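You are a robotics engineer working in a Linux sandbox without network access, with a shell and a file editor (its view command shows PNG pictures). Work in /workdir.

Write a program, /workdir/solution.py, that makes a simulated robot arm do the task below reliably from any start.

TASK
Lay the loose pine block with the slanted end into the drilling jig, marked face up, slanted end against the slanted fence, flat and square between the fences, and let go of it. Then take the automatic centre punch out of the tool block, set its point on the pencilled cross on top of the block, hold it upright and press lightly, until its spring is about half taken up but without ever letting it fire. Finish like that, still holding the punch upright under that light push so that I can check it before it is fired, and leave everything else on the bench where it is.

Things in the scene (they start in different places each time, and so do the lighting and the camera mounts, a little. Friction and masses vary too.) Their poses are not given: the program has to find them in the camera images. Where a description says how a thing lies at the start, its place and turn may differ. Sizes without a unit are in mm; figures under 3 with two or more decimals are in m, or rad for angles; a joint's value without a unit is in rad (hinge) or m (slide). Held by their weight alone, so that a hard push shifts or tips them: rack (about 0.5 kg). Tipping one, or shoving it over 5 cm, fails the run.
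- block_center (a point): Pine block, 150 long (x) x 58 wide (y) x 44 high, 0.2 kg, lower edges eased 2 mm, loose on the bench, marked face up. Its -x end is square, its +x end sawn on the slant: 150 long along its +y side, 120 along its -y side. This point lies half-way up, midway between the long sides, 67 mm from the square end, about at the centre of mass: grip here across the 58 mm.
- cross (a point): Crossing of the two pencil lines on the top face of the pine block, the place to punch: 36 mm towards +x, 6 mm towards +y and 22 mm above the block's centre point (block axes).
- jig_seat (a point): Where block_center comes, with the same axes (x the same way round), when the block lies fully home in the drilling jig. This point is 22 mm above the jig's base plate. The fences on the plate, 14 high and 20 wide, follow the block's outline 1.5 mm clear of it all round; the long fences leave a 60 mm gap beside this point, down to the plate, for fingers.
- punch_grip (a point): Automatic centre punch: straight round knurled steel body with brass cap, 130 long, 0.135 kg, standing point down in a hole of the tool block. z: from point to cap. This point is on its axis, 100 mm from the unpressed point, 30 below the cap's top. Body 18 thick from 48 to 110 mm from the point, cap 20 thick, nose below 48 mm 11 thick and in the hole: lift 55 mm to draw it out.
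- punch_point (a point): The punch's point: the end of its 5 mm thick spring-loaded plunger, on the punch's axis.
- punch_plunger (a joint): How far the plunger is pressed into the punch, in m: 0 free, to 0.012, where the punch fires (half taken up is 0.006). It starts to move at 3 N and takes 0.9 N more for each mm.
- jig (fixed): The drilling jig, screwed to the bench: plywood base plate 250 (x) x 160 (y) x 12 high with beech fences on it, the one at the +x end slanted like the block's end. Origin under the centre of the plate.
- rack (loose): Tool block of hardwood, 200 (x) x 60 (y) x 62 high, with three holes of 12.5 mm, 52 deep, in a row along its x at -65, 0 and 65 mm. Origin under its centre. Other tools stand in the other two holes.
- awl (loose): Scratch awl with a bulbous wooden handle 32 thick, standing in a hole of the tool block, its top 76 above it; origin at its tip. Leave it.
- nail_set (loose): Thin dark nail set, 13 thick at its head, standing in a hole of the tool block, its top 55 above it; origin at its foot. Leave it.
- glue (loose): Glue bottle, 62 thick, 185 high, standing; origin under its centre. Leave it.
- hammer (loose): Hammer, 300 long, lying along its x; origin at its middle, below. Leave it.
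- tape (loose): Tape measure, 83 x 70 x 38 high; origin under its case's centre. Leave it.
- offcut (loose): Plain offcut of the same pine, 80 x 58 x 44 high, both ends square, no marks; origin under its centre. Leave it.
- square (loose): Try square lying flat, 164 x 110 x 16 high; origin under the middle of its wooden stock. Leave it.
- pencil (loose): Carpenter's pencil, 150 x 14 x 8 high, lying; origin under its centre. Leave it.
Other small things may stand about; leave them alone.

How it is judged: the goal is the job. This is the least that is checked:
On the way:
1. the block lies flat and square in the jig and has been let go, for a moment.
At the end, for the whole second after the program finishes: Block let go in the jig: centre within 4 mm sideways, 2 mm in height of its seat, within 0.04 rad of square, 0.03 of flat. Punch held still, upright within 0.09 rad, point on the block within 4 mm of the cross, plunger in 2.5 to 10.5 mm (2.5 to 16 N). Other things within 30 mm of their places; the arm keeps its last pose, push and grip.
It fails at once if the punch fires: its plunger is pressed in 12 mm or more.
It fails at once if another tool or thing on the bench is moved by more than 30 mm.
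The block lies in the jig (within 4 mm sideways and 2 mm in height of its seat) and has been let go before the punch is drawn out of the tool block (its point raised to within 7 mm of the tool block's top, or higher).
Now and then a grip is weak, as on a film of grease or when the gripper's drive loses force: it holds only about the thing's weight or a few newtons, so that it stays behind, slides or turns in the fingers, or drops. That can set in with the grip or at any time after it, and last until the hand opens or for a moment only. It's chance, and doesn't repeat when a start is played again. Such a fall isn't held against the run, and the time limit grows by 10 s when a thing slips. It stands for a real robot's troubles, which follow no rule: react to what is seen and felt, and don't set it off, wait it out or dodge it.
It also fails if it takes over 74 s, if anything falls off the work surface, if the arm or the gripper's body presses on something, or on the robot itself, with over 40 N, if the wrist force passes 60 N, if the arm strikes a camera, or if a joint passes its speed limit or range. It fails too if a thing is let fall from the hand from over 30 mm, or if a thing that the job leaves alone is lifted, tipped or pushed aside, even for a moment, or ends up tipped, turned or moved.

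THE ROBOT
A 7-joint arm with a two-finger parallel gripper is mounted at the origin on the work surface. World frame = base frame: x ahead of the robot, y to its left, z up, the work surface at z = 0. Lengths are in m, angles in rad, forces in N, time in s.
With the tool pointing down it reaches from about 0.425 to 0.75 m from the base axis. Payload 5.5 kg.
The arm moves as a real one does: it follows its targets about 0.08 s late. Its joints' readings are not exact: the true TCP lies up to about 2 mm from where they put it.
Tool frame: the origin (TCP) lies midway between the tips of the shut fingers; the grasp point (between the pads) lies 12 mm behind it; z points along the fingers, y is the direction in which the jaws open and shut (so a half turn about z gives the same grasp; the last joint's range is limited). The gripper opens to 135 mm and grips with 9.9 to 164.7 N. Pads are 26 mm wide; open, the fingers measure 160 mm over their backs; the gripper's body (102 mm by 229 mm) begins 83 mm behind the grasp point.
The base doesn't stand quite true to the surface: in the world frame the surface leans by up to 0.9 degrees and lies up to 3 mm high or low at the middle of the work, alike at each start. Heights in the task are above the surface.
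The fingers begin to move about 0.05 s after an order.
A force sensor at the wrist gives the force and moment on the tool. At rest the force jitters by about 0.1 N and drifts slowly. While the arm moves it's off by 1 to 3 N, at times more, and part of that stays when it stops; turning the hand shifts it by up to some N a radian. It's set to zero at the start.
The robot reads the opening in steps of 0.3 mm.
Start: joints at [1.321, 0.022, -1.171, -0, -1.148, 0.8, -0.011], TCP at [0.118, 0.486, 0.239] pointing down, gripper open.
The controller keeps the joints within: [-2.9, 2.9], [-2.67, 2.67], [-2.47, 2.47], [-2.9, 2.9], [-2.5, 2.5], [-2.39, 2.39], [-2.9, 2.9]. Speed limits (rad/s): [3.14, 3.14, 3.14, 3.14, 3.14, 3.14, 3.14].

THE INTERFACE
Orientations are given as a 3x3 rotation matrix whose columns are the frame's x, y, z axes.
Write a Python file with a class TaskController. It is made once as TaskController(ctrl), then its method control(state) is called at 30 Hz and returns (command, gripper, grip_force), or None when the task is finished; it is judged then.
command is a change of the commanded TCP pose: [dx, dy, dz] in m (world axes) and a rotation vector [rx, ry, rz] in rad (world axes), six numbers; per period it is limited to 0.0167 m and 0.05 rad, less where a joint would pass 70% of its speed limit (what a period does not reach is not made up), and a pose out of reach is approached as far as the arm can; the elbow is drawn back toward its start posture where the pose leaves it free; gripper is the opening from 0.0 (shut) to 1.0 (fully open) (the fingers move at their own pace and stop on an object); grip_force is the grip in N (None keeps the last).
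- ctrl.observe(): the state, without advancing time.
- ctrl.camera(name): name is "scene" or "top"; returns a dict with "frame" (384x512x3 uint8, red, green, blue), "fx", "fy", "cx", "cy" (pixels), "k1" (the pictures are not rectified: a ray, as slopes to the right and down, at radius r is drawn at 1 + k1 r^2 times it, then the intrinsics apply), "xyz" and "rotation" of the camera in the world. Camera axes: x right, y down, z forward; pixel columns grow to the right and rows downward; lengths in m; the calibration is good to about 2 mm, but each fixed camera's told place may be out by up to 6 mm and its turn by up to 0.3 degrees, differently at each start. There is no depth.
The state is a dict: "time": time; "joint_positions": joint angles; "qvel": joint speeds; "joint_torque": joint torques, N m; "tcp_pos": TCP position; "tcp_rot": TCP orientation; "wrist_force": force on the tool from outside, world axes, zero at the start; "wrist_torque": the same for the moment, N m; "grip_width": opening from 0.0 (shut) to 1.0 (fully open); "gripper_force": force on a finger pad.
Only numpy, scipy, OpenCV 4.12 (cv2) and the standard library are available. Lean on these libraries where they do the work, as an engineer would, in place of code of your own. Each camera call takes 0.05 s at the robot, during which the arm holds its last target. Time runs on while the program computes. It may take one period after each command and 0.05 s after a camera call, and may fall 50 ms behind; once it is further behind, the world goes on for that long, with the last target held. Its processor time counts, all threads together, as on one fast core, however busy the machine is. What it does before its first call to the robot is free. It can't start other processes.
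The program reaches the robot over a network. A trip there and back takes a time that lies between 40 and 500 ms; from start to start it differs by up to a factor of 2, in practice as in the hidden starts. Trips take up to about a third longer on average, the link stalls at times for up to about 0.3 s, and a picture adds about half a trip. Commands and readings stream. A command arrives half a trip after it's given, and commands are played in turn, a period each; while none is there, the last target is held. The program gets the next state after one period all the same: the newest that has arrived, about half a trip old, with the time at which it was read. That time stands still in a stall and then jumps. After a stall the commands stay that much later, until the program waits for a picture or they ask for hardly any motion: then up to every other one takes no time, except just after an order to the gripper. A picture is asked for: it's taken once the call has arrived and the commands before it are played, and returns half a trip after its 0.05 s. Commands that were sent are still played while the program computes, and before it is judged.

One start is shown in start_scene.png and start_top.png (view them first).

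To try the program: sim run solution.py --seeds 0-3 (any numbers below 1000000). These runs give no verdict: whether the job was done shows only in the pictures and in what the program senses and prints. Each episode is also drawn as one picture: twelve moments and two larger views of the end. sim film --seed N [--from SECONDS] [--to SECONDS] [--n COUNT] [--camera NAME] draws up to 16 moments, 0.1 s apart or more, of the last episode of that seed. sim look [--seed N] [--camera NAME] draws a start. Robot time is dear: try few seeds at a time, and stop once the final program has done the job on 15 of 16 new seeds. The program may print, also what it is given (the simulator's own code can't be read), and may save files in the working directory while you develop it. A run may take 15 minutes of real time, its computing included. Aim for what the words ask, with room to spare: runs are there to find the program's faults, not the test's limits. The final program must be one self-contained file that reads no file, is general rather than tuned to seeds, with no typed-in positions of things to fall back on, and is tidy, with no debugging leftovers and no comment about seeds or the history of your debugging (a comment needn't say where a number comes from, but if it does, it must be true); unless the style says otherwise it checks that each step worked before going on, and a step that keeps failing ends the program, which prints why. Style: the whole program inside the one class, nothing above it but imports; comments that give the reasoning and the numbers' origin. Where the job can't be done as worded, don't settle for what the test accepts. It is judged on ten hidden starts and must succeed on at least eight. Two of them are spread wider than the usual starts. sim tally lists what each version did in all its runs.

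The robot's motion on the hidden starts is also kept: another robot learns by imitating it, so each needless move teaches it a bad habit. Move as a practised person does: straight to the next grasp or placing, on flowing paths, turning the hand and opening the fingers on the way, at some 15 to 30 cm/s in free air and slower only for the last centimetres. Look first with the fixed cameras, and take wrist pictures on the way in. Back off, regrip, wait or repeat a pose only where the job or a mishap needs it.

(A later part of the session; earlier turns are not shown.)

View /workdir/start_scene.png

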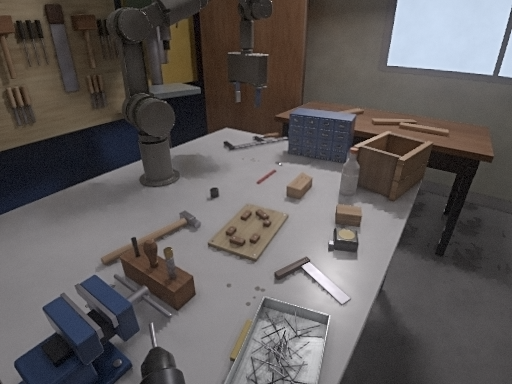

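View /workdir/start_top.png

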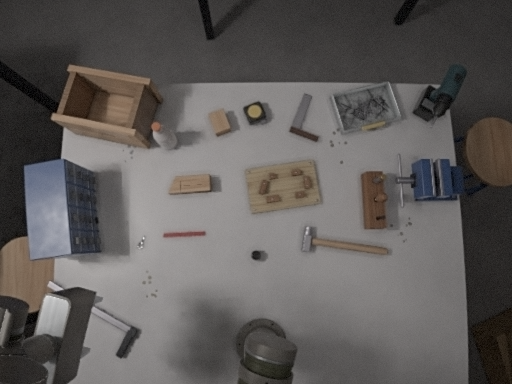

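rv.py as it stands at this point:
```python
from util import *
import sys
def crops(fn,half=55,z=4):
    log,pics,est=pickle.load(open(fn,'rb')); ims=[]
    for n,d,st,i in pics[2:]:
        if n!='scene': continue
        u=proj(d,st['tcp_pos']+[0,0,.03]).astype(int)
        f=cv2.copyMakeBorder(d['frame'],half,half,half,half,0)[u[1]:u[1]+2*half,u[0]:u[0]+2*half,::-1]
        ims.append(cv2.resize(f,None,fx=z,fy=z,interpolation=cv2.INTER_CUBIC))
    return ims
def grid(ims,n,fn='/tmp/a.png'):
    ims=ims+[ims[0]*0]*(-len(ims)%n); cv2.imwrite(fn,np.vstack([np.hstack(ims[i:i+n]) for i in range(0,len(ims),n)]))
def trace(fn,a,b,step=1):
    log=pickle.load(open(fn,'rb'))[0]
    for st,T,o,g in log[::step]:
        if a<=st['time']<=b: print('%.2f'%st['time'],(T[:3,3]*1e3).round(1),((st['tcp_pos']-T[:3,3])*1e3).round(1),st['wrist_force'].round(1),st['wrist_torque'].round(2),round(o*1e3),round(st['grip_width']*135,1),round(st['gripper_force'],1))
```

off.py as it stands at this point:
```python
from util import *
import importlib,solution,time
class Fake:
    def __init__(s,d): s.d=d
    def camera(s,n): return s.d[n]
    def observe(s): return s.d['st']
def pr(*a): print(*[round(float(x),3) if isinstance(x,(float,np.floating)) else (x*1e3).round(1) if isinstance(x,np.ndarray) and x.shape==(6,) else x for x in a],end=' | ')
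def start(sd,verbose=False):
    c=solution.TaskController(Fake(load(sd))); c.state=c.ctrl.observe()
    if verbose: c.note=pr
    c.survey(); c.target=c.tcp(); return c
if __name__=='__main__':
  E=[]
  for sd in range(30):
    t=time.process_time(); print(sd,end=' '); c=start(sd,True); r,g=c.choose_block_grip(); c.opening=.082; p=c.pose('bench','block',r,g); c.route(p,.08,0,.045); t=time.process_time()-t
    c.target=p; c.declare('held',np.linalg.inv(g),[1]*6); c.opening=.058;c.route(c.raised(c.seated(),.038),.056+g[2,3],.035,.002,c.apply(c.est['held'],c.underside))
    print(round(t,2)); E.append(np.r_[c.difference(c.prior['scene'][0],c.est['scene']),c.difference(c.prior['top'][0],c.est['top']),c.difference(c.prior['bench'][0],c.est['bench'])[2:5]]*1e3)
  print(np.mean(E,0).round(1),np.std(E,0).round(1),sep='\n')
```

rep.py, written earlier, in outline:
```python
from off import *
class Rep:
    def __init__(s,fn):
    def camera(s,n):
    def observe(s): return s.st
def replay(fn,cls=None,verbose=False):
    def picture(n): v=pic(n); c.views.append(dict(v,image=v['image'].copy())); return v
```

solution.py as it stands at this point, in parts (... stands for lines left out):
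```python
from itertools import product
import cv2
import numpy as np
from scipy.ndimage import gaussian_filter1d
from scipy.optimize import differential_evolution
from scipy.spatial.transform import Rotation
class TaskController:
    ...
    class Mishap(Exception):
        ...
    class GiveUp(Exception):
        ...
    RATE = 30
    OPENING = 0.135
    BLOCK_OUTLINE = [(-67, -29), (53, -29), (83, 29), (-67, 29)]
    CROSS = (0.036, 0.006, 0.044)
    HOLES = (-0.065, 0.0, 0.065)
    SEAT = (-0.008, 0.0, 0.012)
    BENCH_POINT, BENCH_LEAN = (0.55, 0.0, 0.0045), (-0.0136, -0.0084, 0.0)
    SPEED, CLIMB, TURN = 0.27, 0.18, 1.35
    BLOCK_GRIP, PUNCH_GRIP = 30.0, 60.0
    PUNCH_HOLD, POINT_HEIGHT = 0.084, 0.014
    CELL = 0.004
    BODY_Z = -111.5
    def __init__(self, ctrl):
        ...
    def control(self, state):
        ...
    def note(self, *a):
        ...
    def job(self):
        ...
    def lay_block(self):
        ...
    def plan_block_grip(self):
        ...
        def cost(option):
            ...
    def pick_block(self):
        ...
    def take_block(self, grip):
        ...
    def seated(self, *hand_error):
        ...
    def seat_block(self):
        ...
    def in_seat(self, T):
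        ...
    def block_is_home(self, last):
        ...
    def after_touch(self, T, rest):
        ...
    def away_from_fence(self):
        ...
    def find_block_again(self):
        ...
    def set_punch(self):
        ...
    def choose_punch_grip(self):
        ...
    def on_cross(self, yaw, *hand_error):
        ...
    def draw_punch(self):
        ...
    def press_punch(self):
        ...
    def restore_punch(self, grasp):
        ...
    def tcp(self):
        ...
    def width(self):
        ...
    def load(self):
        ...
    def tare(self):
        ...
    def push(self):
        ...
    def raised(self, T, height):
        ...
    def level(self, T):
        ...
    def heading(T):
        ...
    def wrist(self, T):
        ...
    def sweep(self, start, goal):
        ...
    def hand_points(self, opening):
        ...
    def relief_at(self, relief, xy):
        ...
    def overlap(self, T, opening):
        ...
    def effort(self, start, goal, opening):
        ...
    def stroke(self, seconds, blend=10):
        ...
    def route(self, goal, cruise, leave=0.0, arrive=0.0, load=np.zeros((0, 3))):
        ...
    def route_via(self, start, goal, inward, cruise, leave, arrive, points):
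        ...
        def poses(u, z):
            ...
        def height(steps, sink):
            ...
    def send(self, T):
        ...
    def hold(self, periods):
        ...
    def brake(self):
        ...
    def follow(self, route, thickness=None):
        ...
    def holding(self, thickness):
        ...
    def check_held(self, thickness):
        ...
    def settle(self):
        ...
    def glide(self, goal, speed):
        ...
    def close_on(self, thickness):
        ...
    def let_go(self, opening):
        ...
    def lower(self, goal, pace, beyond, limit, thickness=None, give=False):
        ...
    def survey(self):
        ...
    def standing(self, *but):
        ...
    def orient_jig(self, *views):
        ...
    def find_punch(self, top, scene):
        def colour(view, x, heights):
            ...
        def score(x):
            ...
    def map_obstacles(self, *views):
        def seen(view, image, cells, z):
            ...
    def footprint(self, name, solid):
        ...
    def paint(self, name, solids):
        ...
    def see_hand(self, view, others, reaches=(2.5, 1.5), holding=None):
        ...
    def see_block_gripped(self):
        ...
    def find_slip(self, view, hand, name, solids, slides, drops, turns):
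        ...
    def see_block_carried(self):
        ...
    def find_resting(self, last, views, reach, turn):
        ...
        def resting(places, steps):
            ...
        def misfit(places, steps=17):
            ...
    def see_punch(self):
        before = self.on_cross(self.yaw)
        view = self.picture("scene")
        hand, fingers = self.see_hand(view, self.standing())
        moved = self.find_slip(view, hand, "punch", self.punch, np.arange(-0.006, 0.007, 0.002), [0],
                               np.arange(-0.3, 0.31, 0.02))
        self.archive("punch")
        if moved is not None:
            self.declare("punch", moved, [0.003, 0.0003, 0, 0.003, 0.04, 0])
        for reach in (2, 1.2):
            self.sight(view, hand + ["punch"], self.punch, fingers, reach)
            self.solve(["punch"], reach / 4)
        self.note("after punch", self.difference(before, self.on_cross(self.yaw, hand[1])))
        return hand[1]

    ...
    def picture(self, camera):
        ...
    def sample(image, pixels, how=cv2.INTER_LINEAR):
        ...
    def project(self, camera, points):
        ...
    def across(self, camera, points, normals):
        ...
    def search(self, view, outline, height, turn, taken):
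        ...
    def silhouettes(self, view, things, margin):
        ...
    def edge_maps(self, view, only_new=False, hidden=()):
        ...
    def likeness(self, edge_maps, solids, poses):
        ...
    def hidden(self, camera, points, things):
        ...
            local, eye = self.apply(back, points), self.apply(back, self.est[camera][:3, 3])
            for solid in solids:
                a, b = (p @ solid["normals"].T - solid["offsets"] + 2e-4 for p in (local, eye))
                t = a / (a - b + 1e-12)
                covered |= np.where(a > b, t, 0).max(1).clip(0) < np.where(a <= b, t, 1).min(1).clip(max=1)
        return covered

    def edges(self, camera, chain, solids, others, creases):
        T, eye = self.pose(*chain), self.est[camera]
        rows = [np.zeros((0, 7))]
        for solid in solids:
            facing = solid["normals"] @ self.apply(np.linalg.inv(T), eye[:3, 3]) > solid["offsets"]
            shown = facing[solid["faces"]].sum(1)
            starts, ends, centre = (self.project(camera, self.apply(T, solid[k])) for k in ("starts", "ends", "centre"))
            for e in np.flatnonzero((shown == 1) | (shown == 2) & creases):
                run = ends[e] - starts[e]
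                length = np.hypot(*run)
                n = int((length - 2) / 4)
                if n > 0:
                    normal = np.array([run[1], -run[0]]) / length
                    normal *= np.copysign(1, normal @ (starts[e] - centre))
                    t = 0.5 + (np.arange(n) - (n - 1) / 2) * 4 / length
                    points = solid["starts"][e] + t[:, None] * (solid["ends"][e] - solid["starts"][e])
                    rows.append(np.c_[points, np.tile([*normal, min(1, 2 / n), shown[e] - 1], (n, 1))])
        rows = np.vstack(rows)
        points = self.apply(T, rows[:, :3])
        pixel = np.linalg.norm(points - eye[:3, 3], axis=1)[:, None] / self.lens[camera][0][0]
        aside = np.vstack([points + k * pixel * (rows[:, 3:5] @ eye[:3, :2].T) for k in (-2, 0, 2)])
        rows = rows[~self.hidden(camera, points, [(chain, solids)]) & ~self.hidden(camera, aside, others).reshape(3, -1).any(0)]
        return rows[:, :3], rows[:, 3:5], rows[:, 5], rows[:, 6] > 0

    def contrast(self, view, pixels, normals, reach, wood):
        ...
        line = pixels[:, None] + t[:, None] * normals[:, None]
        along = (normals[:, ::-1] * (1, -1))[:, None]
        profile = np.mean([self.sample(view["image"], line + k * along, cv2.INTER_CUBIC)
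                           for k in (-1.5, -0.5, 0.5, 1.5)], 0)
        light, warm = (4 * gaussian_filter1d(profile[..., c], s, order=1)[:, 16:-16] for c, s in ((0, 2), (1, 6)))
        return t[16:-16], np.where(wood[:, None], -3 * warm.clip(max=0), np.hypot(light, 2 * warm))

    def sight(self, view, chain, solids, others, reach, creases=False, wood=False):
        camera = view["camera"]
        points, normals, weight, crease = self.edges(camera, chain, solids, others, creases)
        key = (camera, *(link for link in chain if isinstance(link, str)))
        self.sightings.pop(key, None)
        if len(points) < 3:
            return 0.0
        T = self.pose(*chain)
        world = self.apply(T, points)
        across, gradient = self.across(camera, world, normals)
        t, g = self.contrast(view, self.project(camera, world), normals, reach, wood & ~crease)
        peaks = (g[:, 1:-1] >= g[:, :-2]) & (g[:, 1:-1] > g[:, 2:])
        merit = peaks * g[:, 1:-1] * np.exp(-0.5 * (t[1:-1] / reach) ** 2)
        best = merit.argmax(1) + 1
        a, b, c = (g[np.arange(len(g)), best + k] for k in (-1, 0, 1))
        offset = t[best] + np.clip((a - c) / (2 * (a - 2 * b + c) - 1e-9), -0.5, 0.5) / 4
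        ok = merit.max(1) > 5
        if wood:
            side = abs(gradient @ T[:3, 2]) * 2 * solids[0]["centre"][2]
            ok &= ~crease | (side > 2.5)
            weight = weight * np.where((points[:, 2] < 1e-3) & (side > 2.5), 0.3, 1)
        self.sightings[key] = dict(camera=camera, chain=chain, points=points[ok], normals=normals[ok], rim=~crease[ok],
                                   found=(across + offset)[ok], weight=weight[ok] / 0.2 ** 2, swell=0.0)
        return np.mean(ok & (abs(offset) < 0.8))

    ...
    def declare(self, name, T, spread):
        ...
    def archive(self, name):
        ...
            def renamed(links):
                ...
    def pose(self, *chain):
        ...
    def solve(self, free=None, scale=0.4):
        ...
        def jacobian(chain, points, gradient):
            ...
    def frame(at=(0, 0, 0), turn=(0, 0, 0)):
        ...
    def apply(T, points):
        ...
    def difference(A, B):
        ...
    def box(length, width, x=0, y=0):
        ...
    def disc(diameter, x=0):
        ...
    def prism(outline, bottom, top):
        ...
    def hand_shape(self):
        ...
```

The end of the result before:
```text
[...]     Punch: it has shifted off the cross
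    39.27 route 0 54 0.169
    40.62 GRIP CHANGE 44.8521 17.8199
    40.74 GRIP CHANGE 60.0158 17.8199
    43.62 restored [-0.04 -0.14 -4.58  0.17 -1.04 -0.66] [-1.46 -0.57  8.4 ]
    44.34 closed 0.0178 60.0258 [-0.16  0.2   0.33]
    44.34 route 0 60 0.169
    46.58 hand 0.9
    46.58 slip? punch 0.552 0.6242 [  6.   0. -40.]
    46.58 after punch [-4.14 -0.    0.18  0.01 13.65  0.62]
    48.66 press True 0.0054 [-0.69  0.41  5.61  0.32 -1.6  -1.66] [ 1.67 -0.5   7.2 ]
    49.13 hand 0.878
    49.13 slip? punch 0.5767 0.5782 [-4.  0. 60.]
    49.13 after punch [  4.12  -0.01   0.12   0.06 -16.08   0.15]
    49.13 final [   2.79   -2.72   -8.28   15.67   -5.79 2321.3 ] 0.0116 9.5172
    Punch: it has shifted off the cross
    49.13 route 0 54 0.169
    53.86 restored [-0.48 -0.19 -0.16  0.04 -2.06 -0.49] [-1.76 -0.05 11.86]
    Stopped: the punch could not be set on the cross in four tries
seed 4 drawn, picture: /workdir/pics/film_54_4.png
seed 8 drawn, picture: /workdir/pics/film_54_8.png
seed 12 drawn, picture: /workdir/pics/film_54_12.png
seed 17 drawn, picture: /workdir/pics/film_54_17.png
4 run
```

```bash
cd /workdir && python3 -c "
from rv import *
ims=crops('data/h17.pkl',50,5); print(len(ims)); grid(ims[:6],3)"
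```

View /tmp/a.png

```text
10
```

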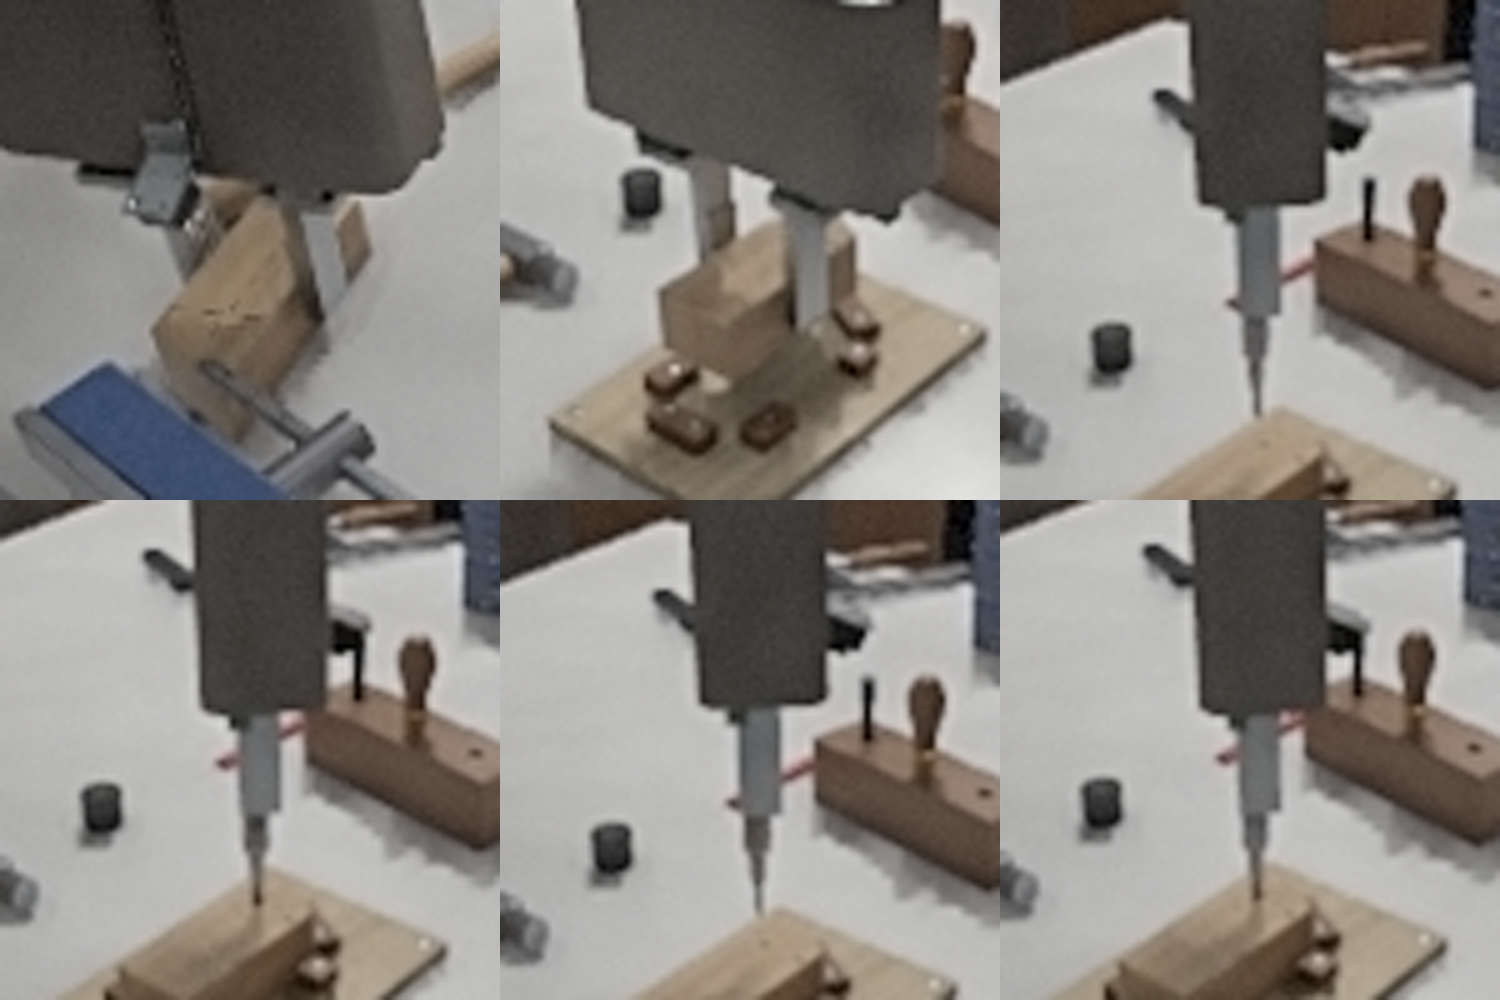

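```bash
cd /workdir && python3 -c "
from rv import *
log=pickle.load(open('data/h17.pkl','rb'))[0]
f=np.array([np.linalg.norm(l[0]['wrist_force']) for l in log]); t=np.array([l[0]['time'] for l in log])
print(t[f.argmax()],f.max()); trace('data/h17.pkl',t[f.argmax()]-1.2,t[f.argmax()]+.5,2)
print(); trace('data/h8.pkl',4.3,7.3,3); print(); trace('data/h8.pkl',9.9,13.3,3)
"; sim film --seed 8 --from 3.6 --to 8.1 --n 12
```

```text
23.625 27.633180767327882
22.43 [539.1 179.8 115.2] [-0.3  1.4  6. ] [-0.3  0.2 -1.1] [ 0.02  0.02 -0.  ] 0 17.8 60.0
22.48 [539.  179.9 113.3] [-0.1  0.9  6.3] [-0.  -0.6 -0.5] [0.01 0.03 0.  ] 0 17.8 60.0
22.57 [539.  180.1 111.4] [0.3 0.5 5.8] [ 0.1  0.2 -0.4] [ 0.13 -0.14 -0.01] 0 17.8 60.0
22.63 [538.8 180.2 109.6] [0.6 0.4 5.8] [ 0.9  0.9 -1.2] [ 0.21 -0.19 -0.01] 0 17.8 60.0
22.70 [538.8 180.2 108.1] [0.7 0.4 5.5] [ 0.9  0.8 -0.9] [ 0.22 -0.21  0.  ] 0 17.8 60.0
22.76 [538.8 180.2 106.7] [0.6 0.4 5.2] [ 0.7  0.7 -1. ] [ 0.2  -0.23 -0.01] 0 17.8 60.0
22.82 [538.8 180.2 105.5] [0.4 0.3 4.9] [ 0.9  0.8 -0.7] [ 0.16 -0.28  0.  ] 0 17.8 60.0
22.90 [538.9 180.1 104.4] [0.2 0.3 4. ] [ 0.3  0.5 -0.9] [ 0.15 -0.33  0.01] 0 17.8 60.0
22.97 [539.  180.1 103.4] [0.1 0.3 3.6] [ 1.1  0.2 -0.8] [ 0.13 -0.34  0.01] 0 17.8 60.0
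23.02 [539.  180.1 102.6] [0.1 0.3 3.4] [ 1.3  0.4 -0.7] [ 0.13 -0.33  0.  ] 0 17.8 60.0
23.09 [539.  180.1 101.8] [0.1 0.4 3.1] [ 0.7  0.6 -0.9] [ 0.13 -0.32  0.01] 0 17.8 60.0
23.10 [539.  180.1 101. ] [0.1 0.4 3.8] [ 0.6  0.8 -1. ] [ 0.1  -0.33  0.01] 0 17.8 60.0
23.22 [539.  180.1 100.2] [0.2 0.4 3. ] [ 1.4  0.2 -0.5] [ 0.11 -0.33  0.01] 0 17.8 60.0
23.30 [539.  180.   99.4] [0.1 0.4 3. ] [ 1.2  0.5 -0.9] [ 0.12 -0.34 -0.  ] 0 17.8 60.0
23.35 [539.  180.   98.6] [0.1 0.4 3.2] [ 0.9  0.5 -0.9] [ 0.1  -0.35 -0.  ] 0 17.8 60.0
23.43 [539.  180.   97.8] [0.1 0.5 3.1] [ 1.6  0.6 -0.7] [ 0.1  -0.36 -0.01] 0 17.8 60.0
23.49 [539.1 180.   97.4] [0.2 0.5 2.9] [-0.2  0.2  8.8] [-0.01  0.03  0.  ] 42 17.8 60.0
23.57 [539.1 180.   97.4] [0.4 0.5 2.8] [-2.  -0.1 19.5] [-0.14  0.55 -0.03] 42 17.8 60.0
23.62 [539.1 180.   97.4] [0.4 0.6 2.7] [-3.4 -0.2 27.4] [-0.24  0.97 -0.02] 42 17.8 60.0
23.70 [539.1 180.   97.5] [0.4 0.5 1.7] [-0.4 -0.3  0.1] [0.   0.09 0.  ] 42 22.2 0.0
23.77 [539.1 180.1  98.6] [-0.   0.3 -0.4] [ 0.1 -0.4 -0.2] [0.   0.02 0.01] 42 33.1 0.0
23.82 [539.1 180.2  99.7] [-0.3  0.1 -1.8] [-0.2 -0.1  0.3] [0.01 0.01 0.01] 42 39.4 0.0
23.89 [539.1 180.2  99.8] [-0.3  0.1 -2. ] [-0.2  0.1  0.1] [0.01 0.   0.01] 0 41.3 0.0
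23.96 [539.1 180.2  99.8] [-0.3  0.1 -2. ] [-0.4 -0.2  0.2] [0.02 0.01 0.01] 0 41.9 0.0
24.02 [539.1 180.2  99.8] [-0.3  0.1 -2. ] [-0.2  0.1  0.2] [0.01 0.01 0.  ] 0 41.9 0.0
24.08 [539.1 180.2  99.8] [-0.3  0.1 -2. ] [-0.1  0.   0.2] [ 0.01  0.01 -0.  ] 0 39.7 0.0

4.31 [ 529.1 -308.   184.3] [-15.1 104.3  63.7] [-0.1  1.1  1.2] [0.33 0.1  0.03] 82 81.9 0.0
4.41 [ 531.  -332.7  167. ] [-15.3 105.4  71.1] [-1.3  1.8  1.3] [0.36 0.08 0.03] 82 81.9 0.0
4.53 [ 532.3 -357.5  149.6] [-11.8 101.8  72.6] [-1.3  2.5 -0.8] [0.38 0.05 0.03] 82 81.9 0.0
4.62 [ 533.  -382.4  132.3] [ -8.  101.7  74.1] [0.6 1.9 0.7] [0.4  0.04 0.04] 82 81.9 0.0
4.72 [ 533.1 -406.   114.9] [ -5.6 102.7  75.7] [-1.5  1.7 -0.9] [0.41 0.04 0.04] 82 81.9 0.0
4.82 [ 532.9 -422.1   97.4] [-4.5 94.6 74.2] [0.5 3.4 0.1] [ 0.4  -0.01  0.04] 82 81.9 0.0
4.91 [ 532.9 -427.9   79.8] [-5.1 78.6 73.3] [0.2 3.1 0.7] [0.46 0.02 0.02] 82 81.9 0.0
5.02 [ 533.  -428.6   62.1] [-4.6 52.7 71.7] [-1.1  0.7 -0.2] [ 0.44 -0.03  0.03] 82 81.9 0.0
5.12 [ 533.2 -428.8   44.9] [-4.5 29.4 71.6] [-1.3  2.2 -0.4] [ 0.34 -0.06  0.02] 82 81.9 0.0
5.22 [ 533.3 -429.    33. ] [-4.5 11.4 65. ] [ 0.   1.7 -1.6] [ 0.37  0.05 -0.  ] 82 81.9 0.0
5.33 [ 533.3 -429.    29.7] [-0.1  2.5 54.5] [-0.9  1.8  0.8] [ 0.3  -0.1   0.05] 82 81.9 0.0
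5.42 [ 533.4 -428.5   29.6] [-0.1  0.6 38. ] [-4.5  1.5  2.7] [ 0.08  0.79 -0.36] 82 81.9 1.8
5.53 [ 534.3 -424.2   29.1] [-0.9 -3.7 18. ] [-2.9  1.8  0.4] [ 0.33  0.51 -0.25] 82 81.9 1.3
5.62 [ 535.4 -418.5   28.6] [-2.1 -9.5  5.7] [-2.2  1.   1.4] [ 0.    0.35 -0.14] 82 81.9 1.3
5.72 [ 536.6 -412.8   28. ] [ -3.2 -15.6   2.6] [-2.7  3.1  1.7] [ 0.27  0.41 -0.21] 82 81.9 1.6
5.82 [ 537.8 -407.    27.4] [ -5.9 -22.9   1.9] [-0.5  2.6  0. ] [ 0.39  0.04 -0.01] 82 81.9 0.0
5.92 [ 538.9 -401.3   26.9] [ -5.  -25.5   0.5] [-2.6  0.1  2.4] [-0.08  0.35 -0.11] 82 81.9 1.1
6.02 [ 540.1 -395.5   26.3] [ -4.2 -24.8   0.2] [0.1 1.4 0.8] [0.19 0.04 0.01] 82 81.9 0.4
6.12 [ 541.1 -390.3   25.8] [ -3.6 -24.8   0.2] [-0.6  1.2  0.7] [0.12 0.04 0.01] 82 81.9 0.3
6.22 [ 541.4 -388.8   25.6] [ -2.2 -20.7  -0.3] [-1.1  1.9  1.1] [0.07 0.06 0.02] 82 81.9 0.3
6.32 [ 541.4 -388.8   25.6] [ -0.7 -15.8  -0.8] [ 0.6  2.5 -0.2] [0.01 0.07 0.03] 0 81.9 0.3
6.42 [ 541.4 -388.8   25.6] [ 0.7 -9.8 -1.5] [-0.5  1.3  0.6] [-0.07  0.08  0.01] 0 81.9 0.3
6.53 [ 541.4 -388.8   25.6] [ 1.  -4.  -1.8] [-0.5  1.4 -0.3] [-0.04  0.03  0.01] 0 81.9 0.2
6.62 [ 541.4 -388.8   25.6] [ 0.6 -1.6 -1.2] [-0.2  2.1 -0.1] [-0.02  0.06  0.03] 0 76.6 0.0
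6.72 [ 541.4 -388.8   25.6] [ 0.3 -1.4 -0.4] [ 0.   1.7 -0.5] [-0.04  0.05  0.02] 0 60.0 0.2
7.22 [ 541.4 -388.8   27.1] [ 0.1  0.  -0.9] [-0.6  2.3 -2.2] [0.03 0.04 0.02] 0 57.8 30.0

10.08 [449.4  10.4  62.8] [-0.2  0.7  7.7] [ 0.3 -0.  -1.8] [ 0.02 -0.01  0.01] 0 57.8 30.0
10.18 [449.5  10.3  56.3] [-0.1  1.  13. ] [ 0.1  0.2 -0.6] [ 0.03 -0.01 -0.  ] 0 57.8 30.0
10.27 [449.4  10.   54.3] [ 0.4  0.9 10.2] [ 1.3  0.8 -1.4] [ 0.01  0.01 -0.01] 0 57.8 30.0
10.38 [449.1  10.1  52.1] [1.1 0.4 6.9] [ 0.9  0.2 -2.3] [ 0.03 -0.   -0.02] 0 57.8 30.0
10.48 [449.   10.2  50.5] [1.3 0.3 5.7] [ 0.9 -0.1 -2.2] [ 0.05 -0.06 -0.01] 0 57.8 30.0
10.58 [449.1  10.2  49.3] [0.7 0.2 4.3] [ 0.5  0.2 -2. ] [ 0.04  0.02 -0.03] 0 57.8 30.0
10.68 [449.4  10.1  47.9] [0.1 0.3 3.9] [ 0.5  0.4 -1.5] [ 0.03  0.01 -0.02] 0 57.8 30.0
10.78 [449.5  10.1  46.5] [-0.1  0.3  3.7] [ 1.1 -0.1 -2.1] [ 0.05  0.01 -0.01] 0 57.8 30.0
10.88 [449.5  10.1  45.1] [0.1 0.4 3.5] [ 0.6  0.  -2.3] [ 0.03  0.01 -0.01] 0 57.8 30.0
10.98 [449.5  10.   43.7] [0.3 0.4 3.4] [ 0.4  0.2 -1.8] [ 0.04  0.01 -0.  ] 0 57.8 30.0
11.02 [449.5  10.   42.3] [0.2 0.4 4.3] [ 0.9  0.5 -1.8] [0.04 0.01 0.  ] 0 57.8 30.0
11.02 [449.5  10.   42. ] [0.2 0.4 4.6] [ 0.9  0.5 -1.8] [0.04 0.01 0.  ] 0 57.8 30.0
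11.28 [449.5  10.   41.1] [0.  0.5 3.1] [ 0.8  0.3 -1.8] [ 0.03  0.   -0.02] 0 57.8 30.0
11.37 [449.6   9.9  39.7] [-0.1  0.5  4.4] [ 0.5 -0.1 -1.8] [ 0.04  0.07 -0.01] 0 57.8 30.0
11.48 [449.6   9.9  38.4] [0.3 0.6 4.6] [ 0.9 -0.2 -2.2] [ 0.02 -0.01 -0.01] 0 57.8 30.0
11.58 [449.5   9.9  37.2] [0.3 0.6 4.3] [ 1.1  0.1 -1.6] [ 0.04  0.02 -0.01] 0 57.8 30.0
11.68 [449.5   9.8  36.1] [0.1 0.6 4. ] [ 0.8 -0.2 -1.8] [ 0.04  0.   -0.01] 0 57.8 30.0
11.77 [449.6   9.8  35.4] [0.1 0.6 3.6] [ 0.6  0.  -1.6] [ 0.06  0.01 -0.01] 0 57.8 30.0
11.88 [449.6   9.8  34.5] [-0.1  0.7  3.1] [ 0.6 -0.1 -1.5] [ 0.03  0.01 -0.  ] 0 57.8 30.0
11.97 [449.6   9.8  33.9] [0.  0.7 2.8] [ 1.   0.  -1.7] [ 0.04  0.01 -0.01] 0 57.8 30.0
12.08 [449.6   9.8  33.3] [0.1 0.7 2.5] [ 1.   0.1 -2.1] [ 0.04  0.01 -0.02] 0 57.8 30.0
12.18 [449.6   9.7  32.7] [0.1 0.7 2.4] [ 0.4  0.  -1.6] [ 0.04  0.01 -0.01] 0 57.8 30.0
12.28 [449.6   9.7  32.1] [0.2 0.8 2.3] [ 0.6  0.  -1.5] [ 0.04  0.01 -0.01] 0 57.8 30.0
12.38 [449.6   9.7  31.5] [0.2 0.8 2.4] [ 0.8 -0.2 -1.5] [ 0.05  0.   -0.02] 0 57.8 30.0
12.48 [449.6   9.7  30.9] [0.1 0.8 2.3] [ 1.  -0.1 -1.4] [ 0.05  0.   -0.02] 0 57.8 30.0
12.57 [449.6   9.7  30.3] [0.  0.8 2.4] [ 0.7 -0.1 -1.9] [ 0.03  0.   -0.01] 0 57.8 30.0
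12.68 [449.6   9.7  29.7] [0.1 0.5 2.4] [ 0.5 -0.1 -1.6] [ 0.02  0.01 -0.01] 0 57.8 30.0
12.78 [449.6  10.3  29.1] [ 0.  -0.2  2.4] [ 0.4  3.8 -1. ] [ 0.96  0.14 -0.02] 0 57.8 30.0
12.88 [449.6  10.3  29.1] [ 0.  -0.3  2. ] [-0.4  3.   5.1] [1.15 0.52 0.03] 78 57.8 30.0
12.98 [449.6  10.3  29.1] [ 0.1 -0.4  1.7] [-0.1 -0.7  6.2] [0.29 0.4  0.03] 78 57.8 30.0
13.07 [449.6  10.3  29.1] [ 0.2 -0.3  1.4] [2.  0.5 0.4] [ 0.1  -0.1  -0.01] 78 58.5 0.0
13.17 [449.6  10.3  30.6] [ 0.7 -0.4 -0.6] [ 1.   0.2 -0.2] [ 0.04  0.   -0.01] 78 71.6 0.0
13.28 [449.6  10.5  39.3] [ 0.7 -0.5 -9.5] [ 0.7  0.1 -0.2] [ 0.03  0.01 -0.02] 78 77.2 0.0
picture: /workdir/pics/part_0_8.png
```

View /workdir/pics/part_0_8.png

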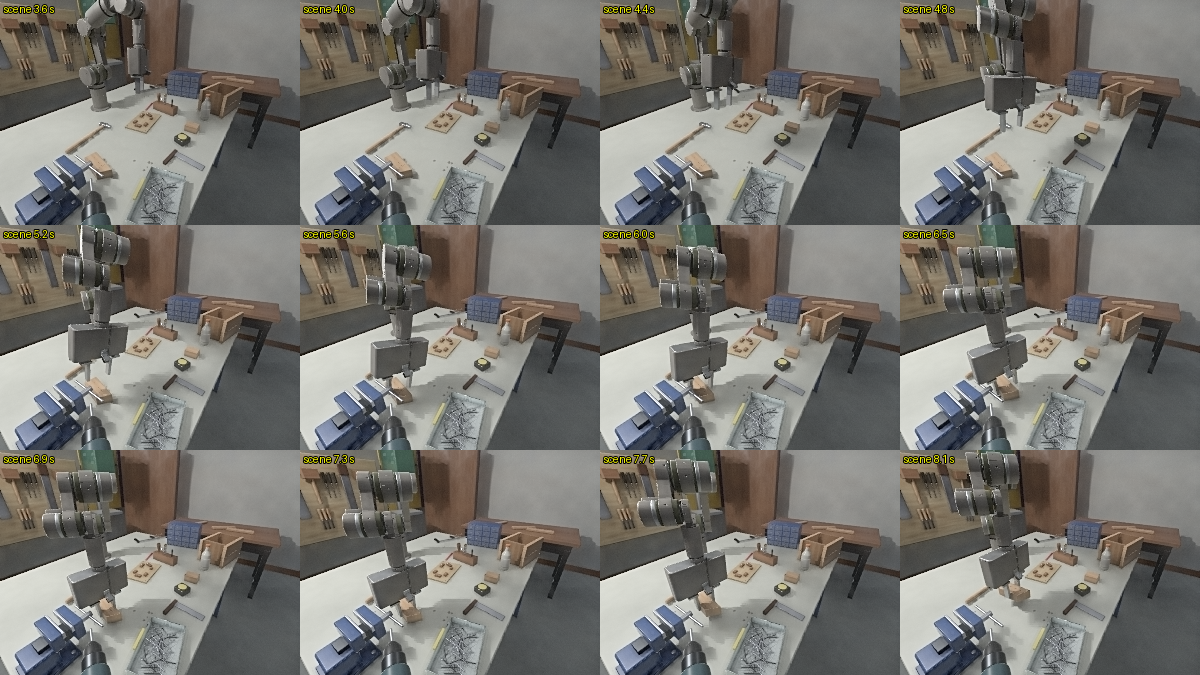

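```bash
cd /workdir && cat > rep2.py <<'E'
from off import *
from rep import Rep
def full(fn,verbose=False,cls=None):
    r=Rep(fn); c=(cls or solution.TaskController)(r); c.views=[]
    pic=c.picture
    def picture(n): v=pic(n); c.views.append(dict(v,image=v['image'].copy())); return v
    c.picture=picture
    c.survey(); c.target=c.tcp(); sh,grip=c.plan_block_grip(); c.moved=c.frame((0,sh,0)); c.take_block(grip)
    c.see_block_gripped(); e=c.see_block_carried()
    c.state=[l[0] for l in r.log if abs(l[2]-.078)<1e-6][0]
    c.block_is_home(c.pose(c.tcp(),e,'held','slip')); c.r=r
    return c
def newpunch(c):
    c.archive('punch'); c.declare("punch", c.frame((0, 0, c.PUNCH_HOLD)) @ c.down, [0.002, 0.0003, 0, 0.003, 0.02, 0]); c.yaw=0
def overlay(c,view,keys,cen,half=24,z=10):
    ce=c.project('scene',cen).round().astype(int)
    im=cv2.copyMakeBorder(np.clip(view['rgb'][...,::-1]*(190/view['white']),0,255).astype(np.uint8),half,half,half,half,0)[ce[1]:ce[1]+2*half,ce[0]:ce[0]+2*half]
    im=cv2.resize(im,None,fx=z,fy=z,interpolation=cv2.INTER_CUBIC)
    for k in keys:
        m=c.sightings.get(k)
        if m is None: continue
        u=c.project('scene',c.apply(c.pose(*m['chain']),m['points']))
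        for p,n,d in zip(u,m['normals'],m['found']-(u*m['normals']).sum(1)):
            a=(p-ce+half+.5)*z; t=n[::-1]*[1,-1]*z*.6; b=a+n*d*z
            cv2.line(im,tuple((a-t).astype(int)),tuple((a+t).astype(int)),(0,255,0),1); cv2.circle(im,tuple(b.astype(int)),2,(0,0,255),-1)
    a=(c.project('scene',c.apply(c.pose('bench','block'),c.CROSS))-ce+half+.5)*z
    cv2.drawMarker(im,tuple(a.astype(int)),(255,0,0),cv2.MARKER_TILTED_CROSS,8)
    return im
if __name__=='__main__':
    import sys
    from rv import grid
    ims=[]
    for fn in sys.argv[1:]:
        c=full(f'data/{fn}.pkl')
        while c.r.i<len(c.r.pics):
            newpunch(c); out=[]
            for k in range(2):
                e=c.see_punch(); p=c.est['punch']; T=c.pose(c.tcp(),e,'punch')
                off=c.difference(c.pose('bench','block',c.frame(c.CROSS)),T)
                key=('scene',e,'punch'); n=len(c.sightings[key]['points']) if key in c.sightings else 0
                out.append('tip x %.1f tilt %.0f n %d off %s'%(p[0,3]*1e3,p[0,2]*1e3,n,(off[:3]*1e3).round(1)))
                if len(ims)<8: ims.append(overlay(c,c.views[-1],[key,('scene','bench','block')],T[:3,3]+[0,0,.02]))
            print(fn,*out,sep=' | ')
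    grid(ims,4)
E
python3 - <<'E'
import re
s=open('/workdir/solution.py').read()
s=s.replace("""    def edges(self, camera, chain, solids, others, creases):""","""    def edges(self, camera, chain, solids, others, creases, step):""")
s=s.replace("n = int((length - 2) / 4)","n = int((length - step / 2) / step)").replace("(n - 1) / 2) * 4 / length","(n - 1) / 2) * step / length")
s=s.replace("def sight(self, view, chain, solids, others, reach, creases=False, wood=False):","def sight(self, view, chain, solids, others, reach, creases=False, wood=False, step=4):")
s=s.replace("self.edges(camera, chain, solids, others, creases)","self.edges(camera, chain, solids, others, creases, step)")
s=s.replace("""        if moved is not None:
            self.declare("punch", moved, [0.003, 0.0003, 0, 0.003, 0.04, 0])
        for reach in (2, 1.2):
            self.sight(view, hand + ["punch"], self.punch, fingers, reach)
            self.solve(["punch"], reach / 4)
""","""        self.declare("punch", self.est["punch"] if moved is None else moved, [0.003, 0, 0, 0, 0.02, 0])
        for reach in (2, 1.2):
            self.sight(view, hand + ["punch"], self.punch, fingers, reach, step=1.5)
            self.solve(["punch"], 0.6)
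""")
open('/workdir/solution.py','w').write(s)
E
python3 rep2.py h17 h8 h12 h4; python3 rep2.py h8 h12 h4 h17 >/dev/null
```

View /tmp/a.png

```text
h17 | tip x 3.4 tilt -1 n 16 off [-3.3  3.4 19.8] | tip x 3.2 tilt -3 n 16 off [ 0.6 -0.6 -6.1]
h17 | tip x 3.1 tilt -2 n 16 off [-1.2  3.9 19.3] | tip x 3.4 tilt -3 n 16 off [ 0.2 -0.3 -9.6]
h17 | tip x 3.5 tilt -4 n 16 off [-1.5  4.  19.1] | tip x 3.4 tilt -4 n 16 off [  0.4  -0.7 -10.1]
h17 | tip x 3.3 tilt 7 n 16 off [-3.5  4.2 18.8] | tip x 2.9 tilt -0 n 16 off [ 0.8 -0.6 -8.2]
h8 | tip x -1.6 tilt -9 n 14 off [ 2.4 -0.2 18.9] | tip x 0.2 tilt -14 n 15 off [ 0.4 -0.2 -6.5]
h12 | tip x -1.1 tilt -0 n 16 off [ 0.7 -0.4 20.6] | tip x -1.6 tilt 3 n 16 off [ 1.8 -1.6 -7. ]
h4 | tip x 0.3 tilt -3 n 15 off [ 1.2  1.6 18.8] | tip x 0.4 tilt -2 n 16 off [-0.3 -0.  -7.6]
```

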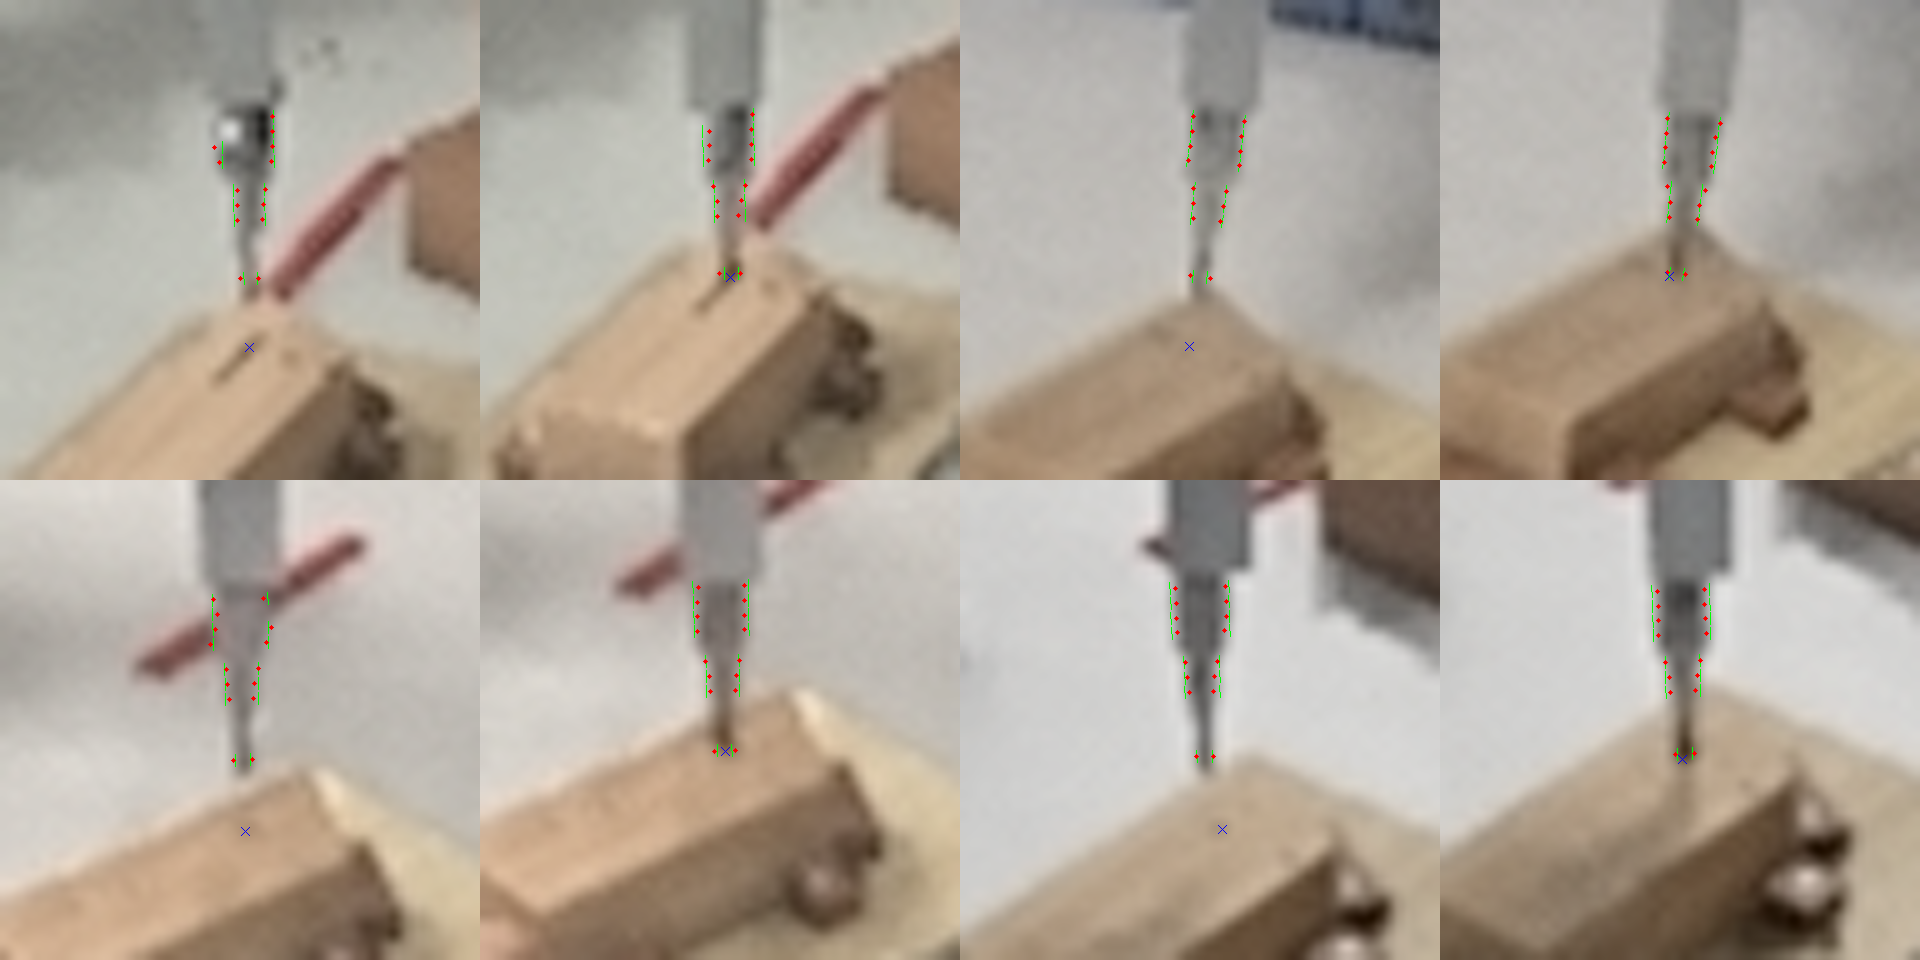

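View /workdir/pics/film_54_4.png

```bash
cd /workdir && sim film --help; sim look --help; sim tally | tail -3
```

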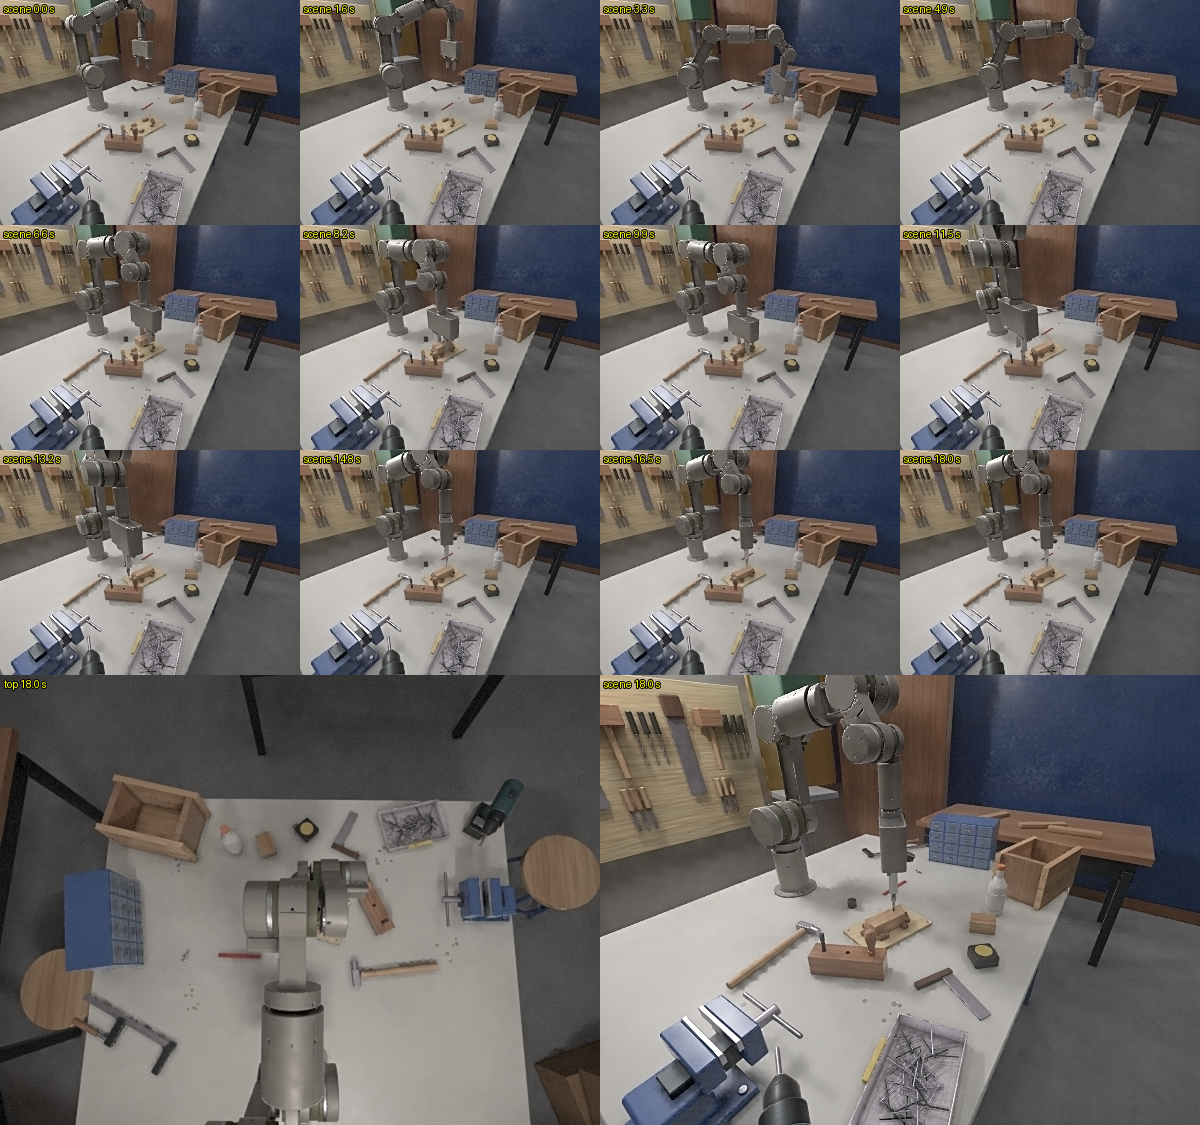

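```text
usage: sim film [-h] [--seed SEED] [--from START] [--to STOP] [--n N]
                [--camera CAMERA]

options:
  -h, --help       show this help message and exit
  --seed SEED
  --from START
  --to STOP
  --n N
  --camera CAMERA
usage: sim look [-h] [--seed SEED] [--camera CAMERA]

options:
  -h, --help       show this help message and exit
  --seed SEED
  --camera CAMERA
version 8, dev.py: 8 runs, on seeds 9-11,13-17; peak wrist force 35 N, highest fall 0 mm, largest shift of a thing to be left alone 0 mm
version 9, dev.py: 4 runs, on seeds 4,8,12,17; peak wrist force 26 N, highest fall 0 mm, largest shift of a thing to be left alone 2 mm
The program as it stands hasn't run.
```

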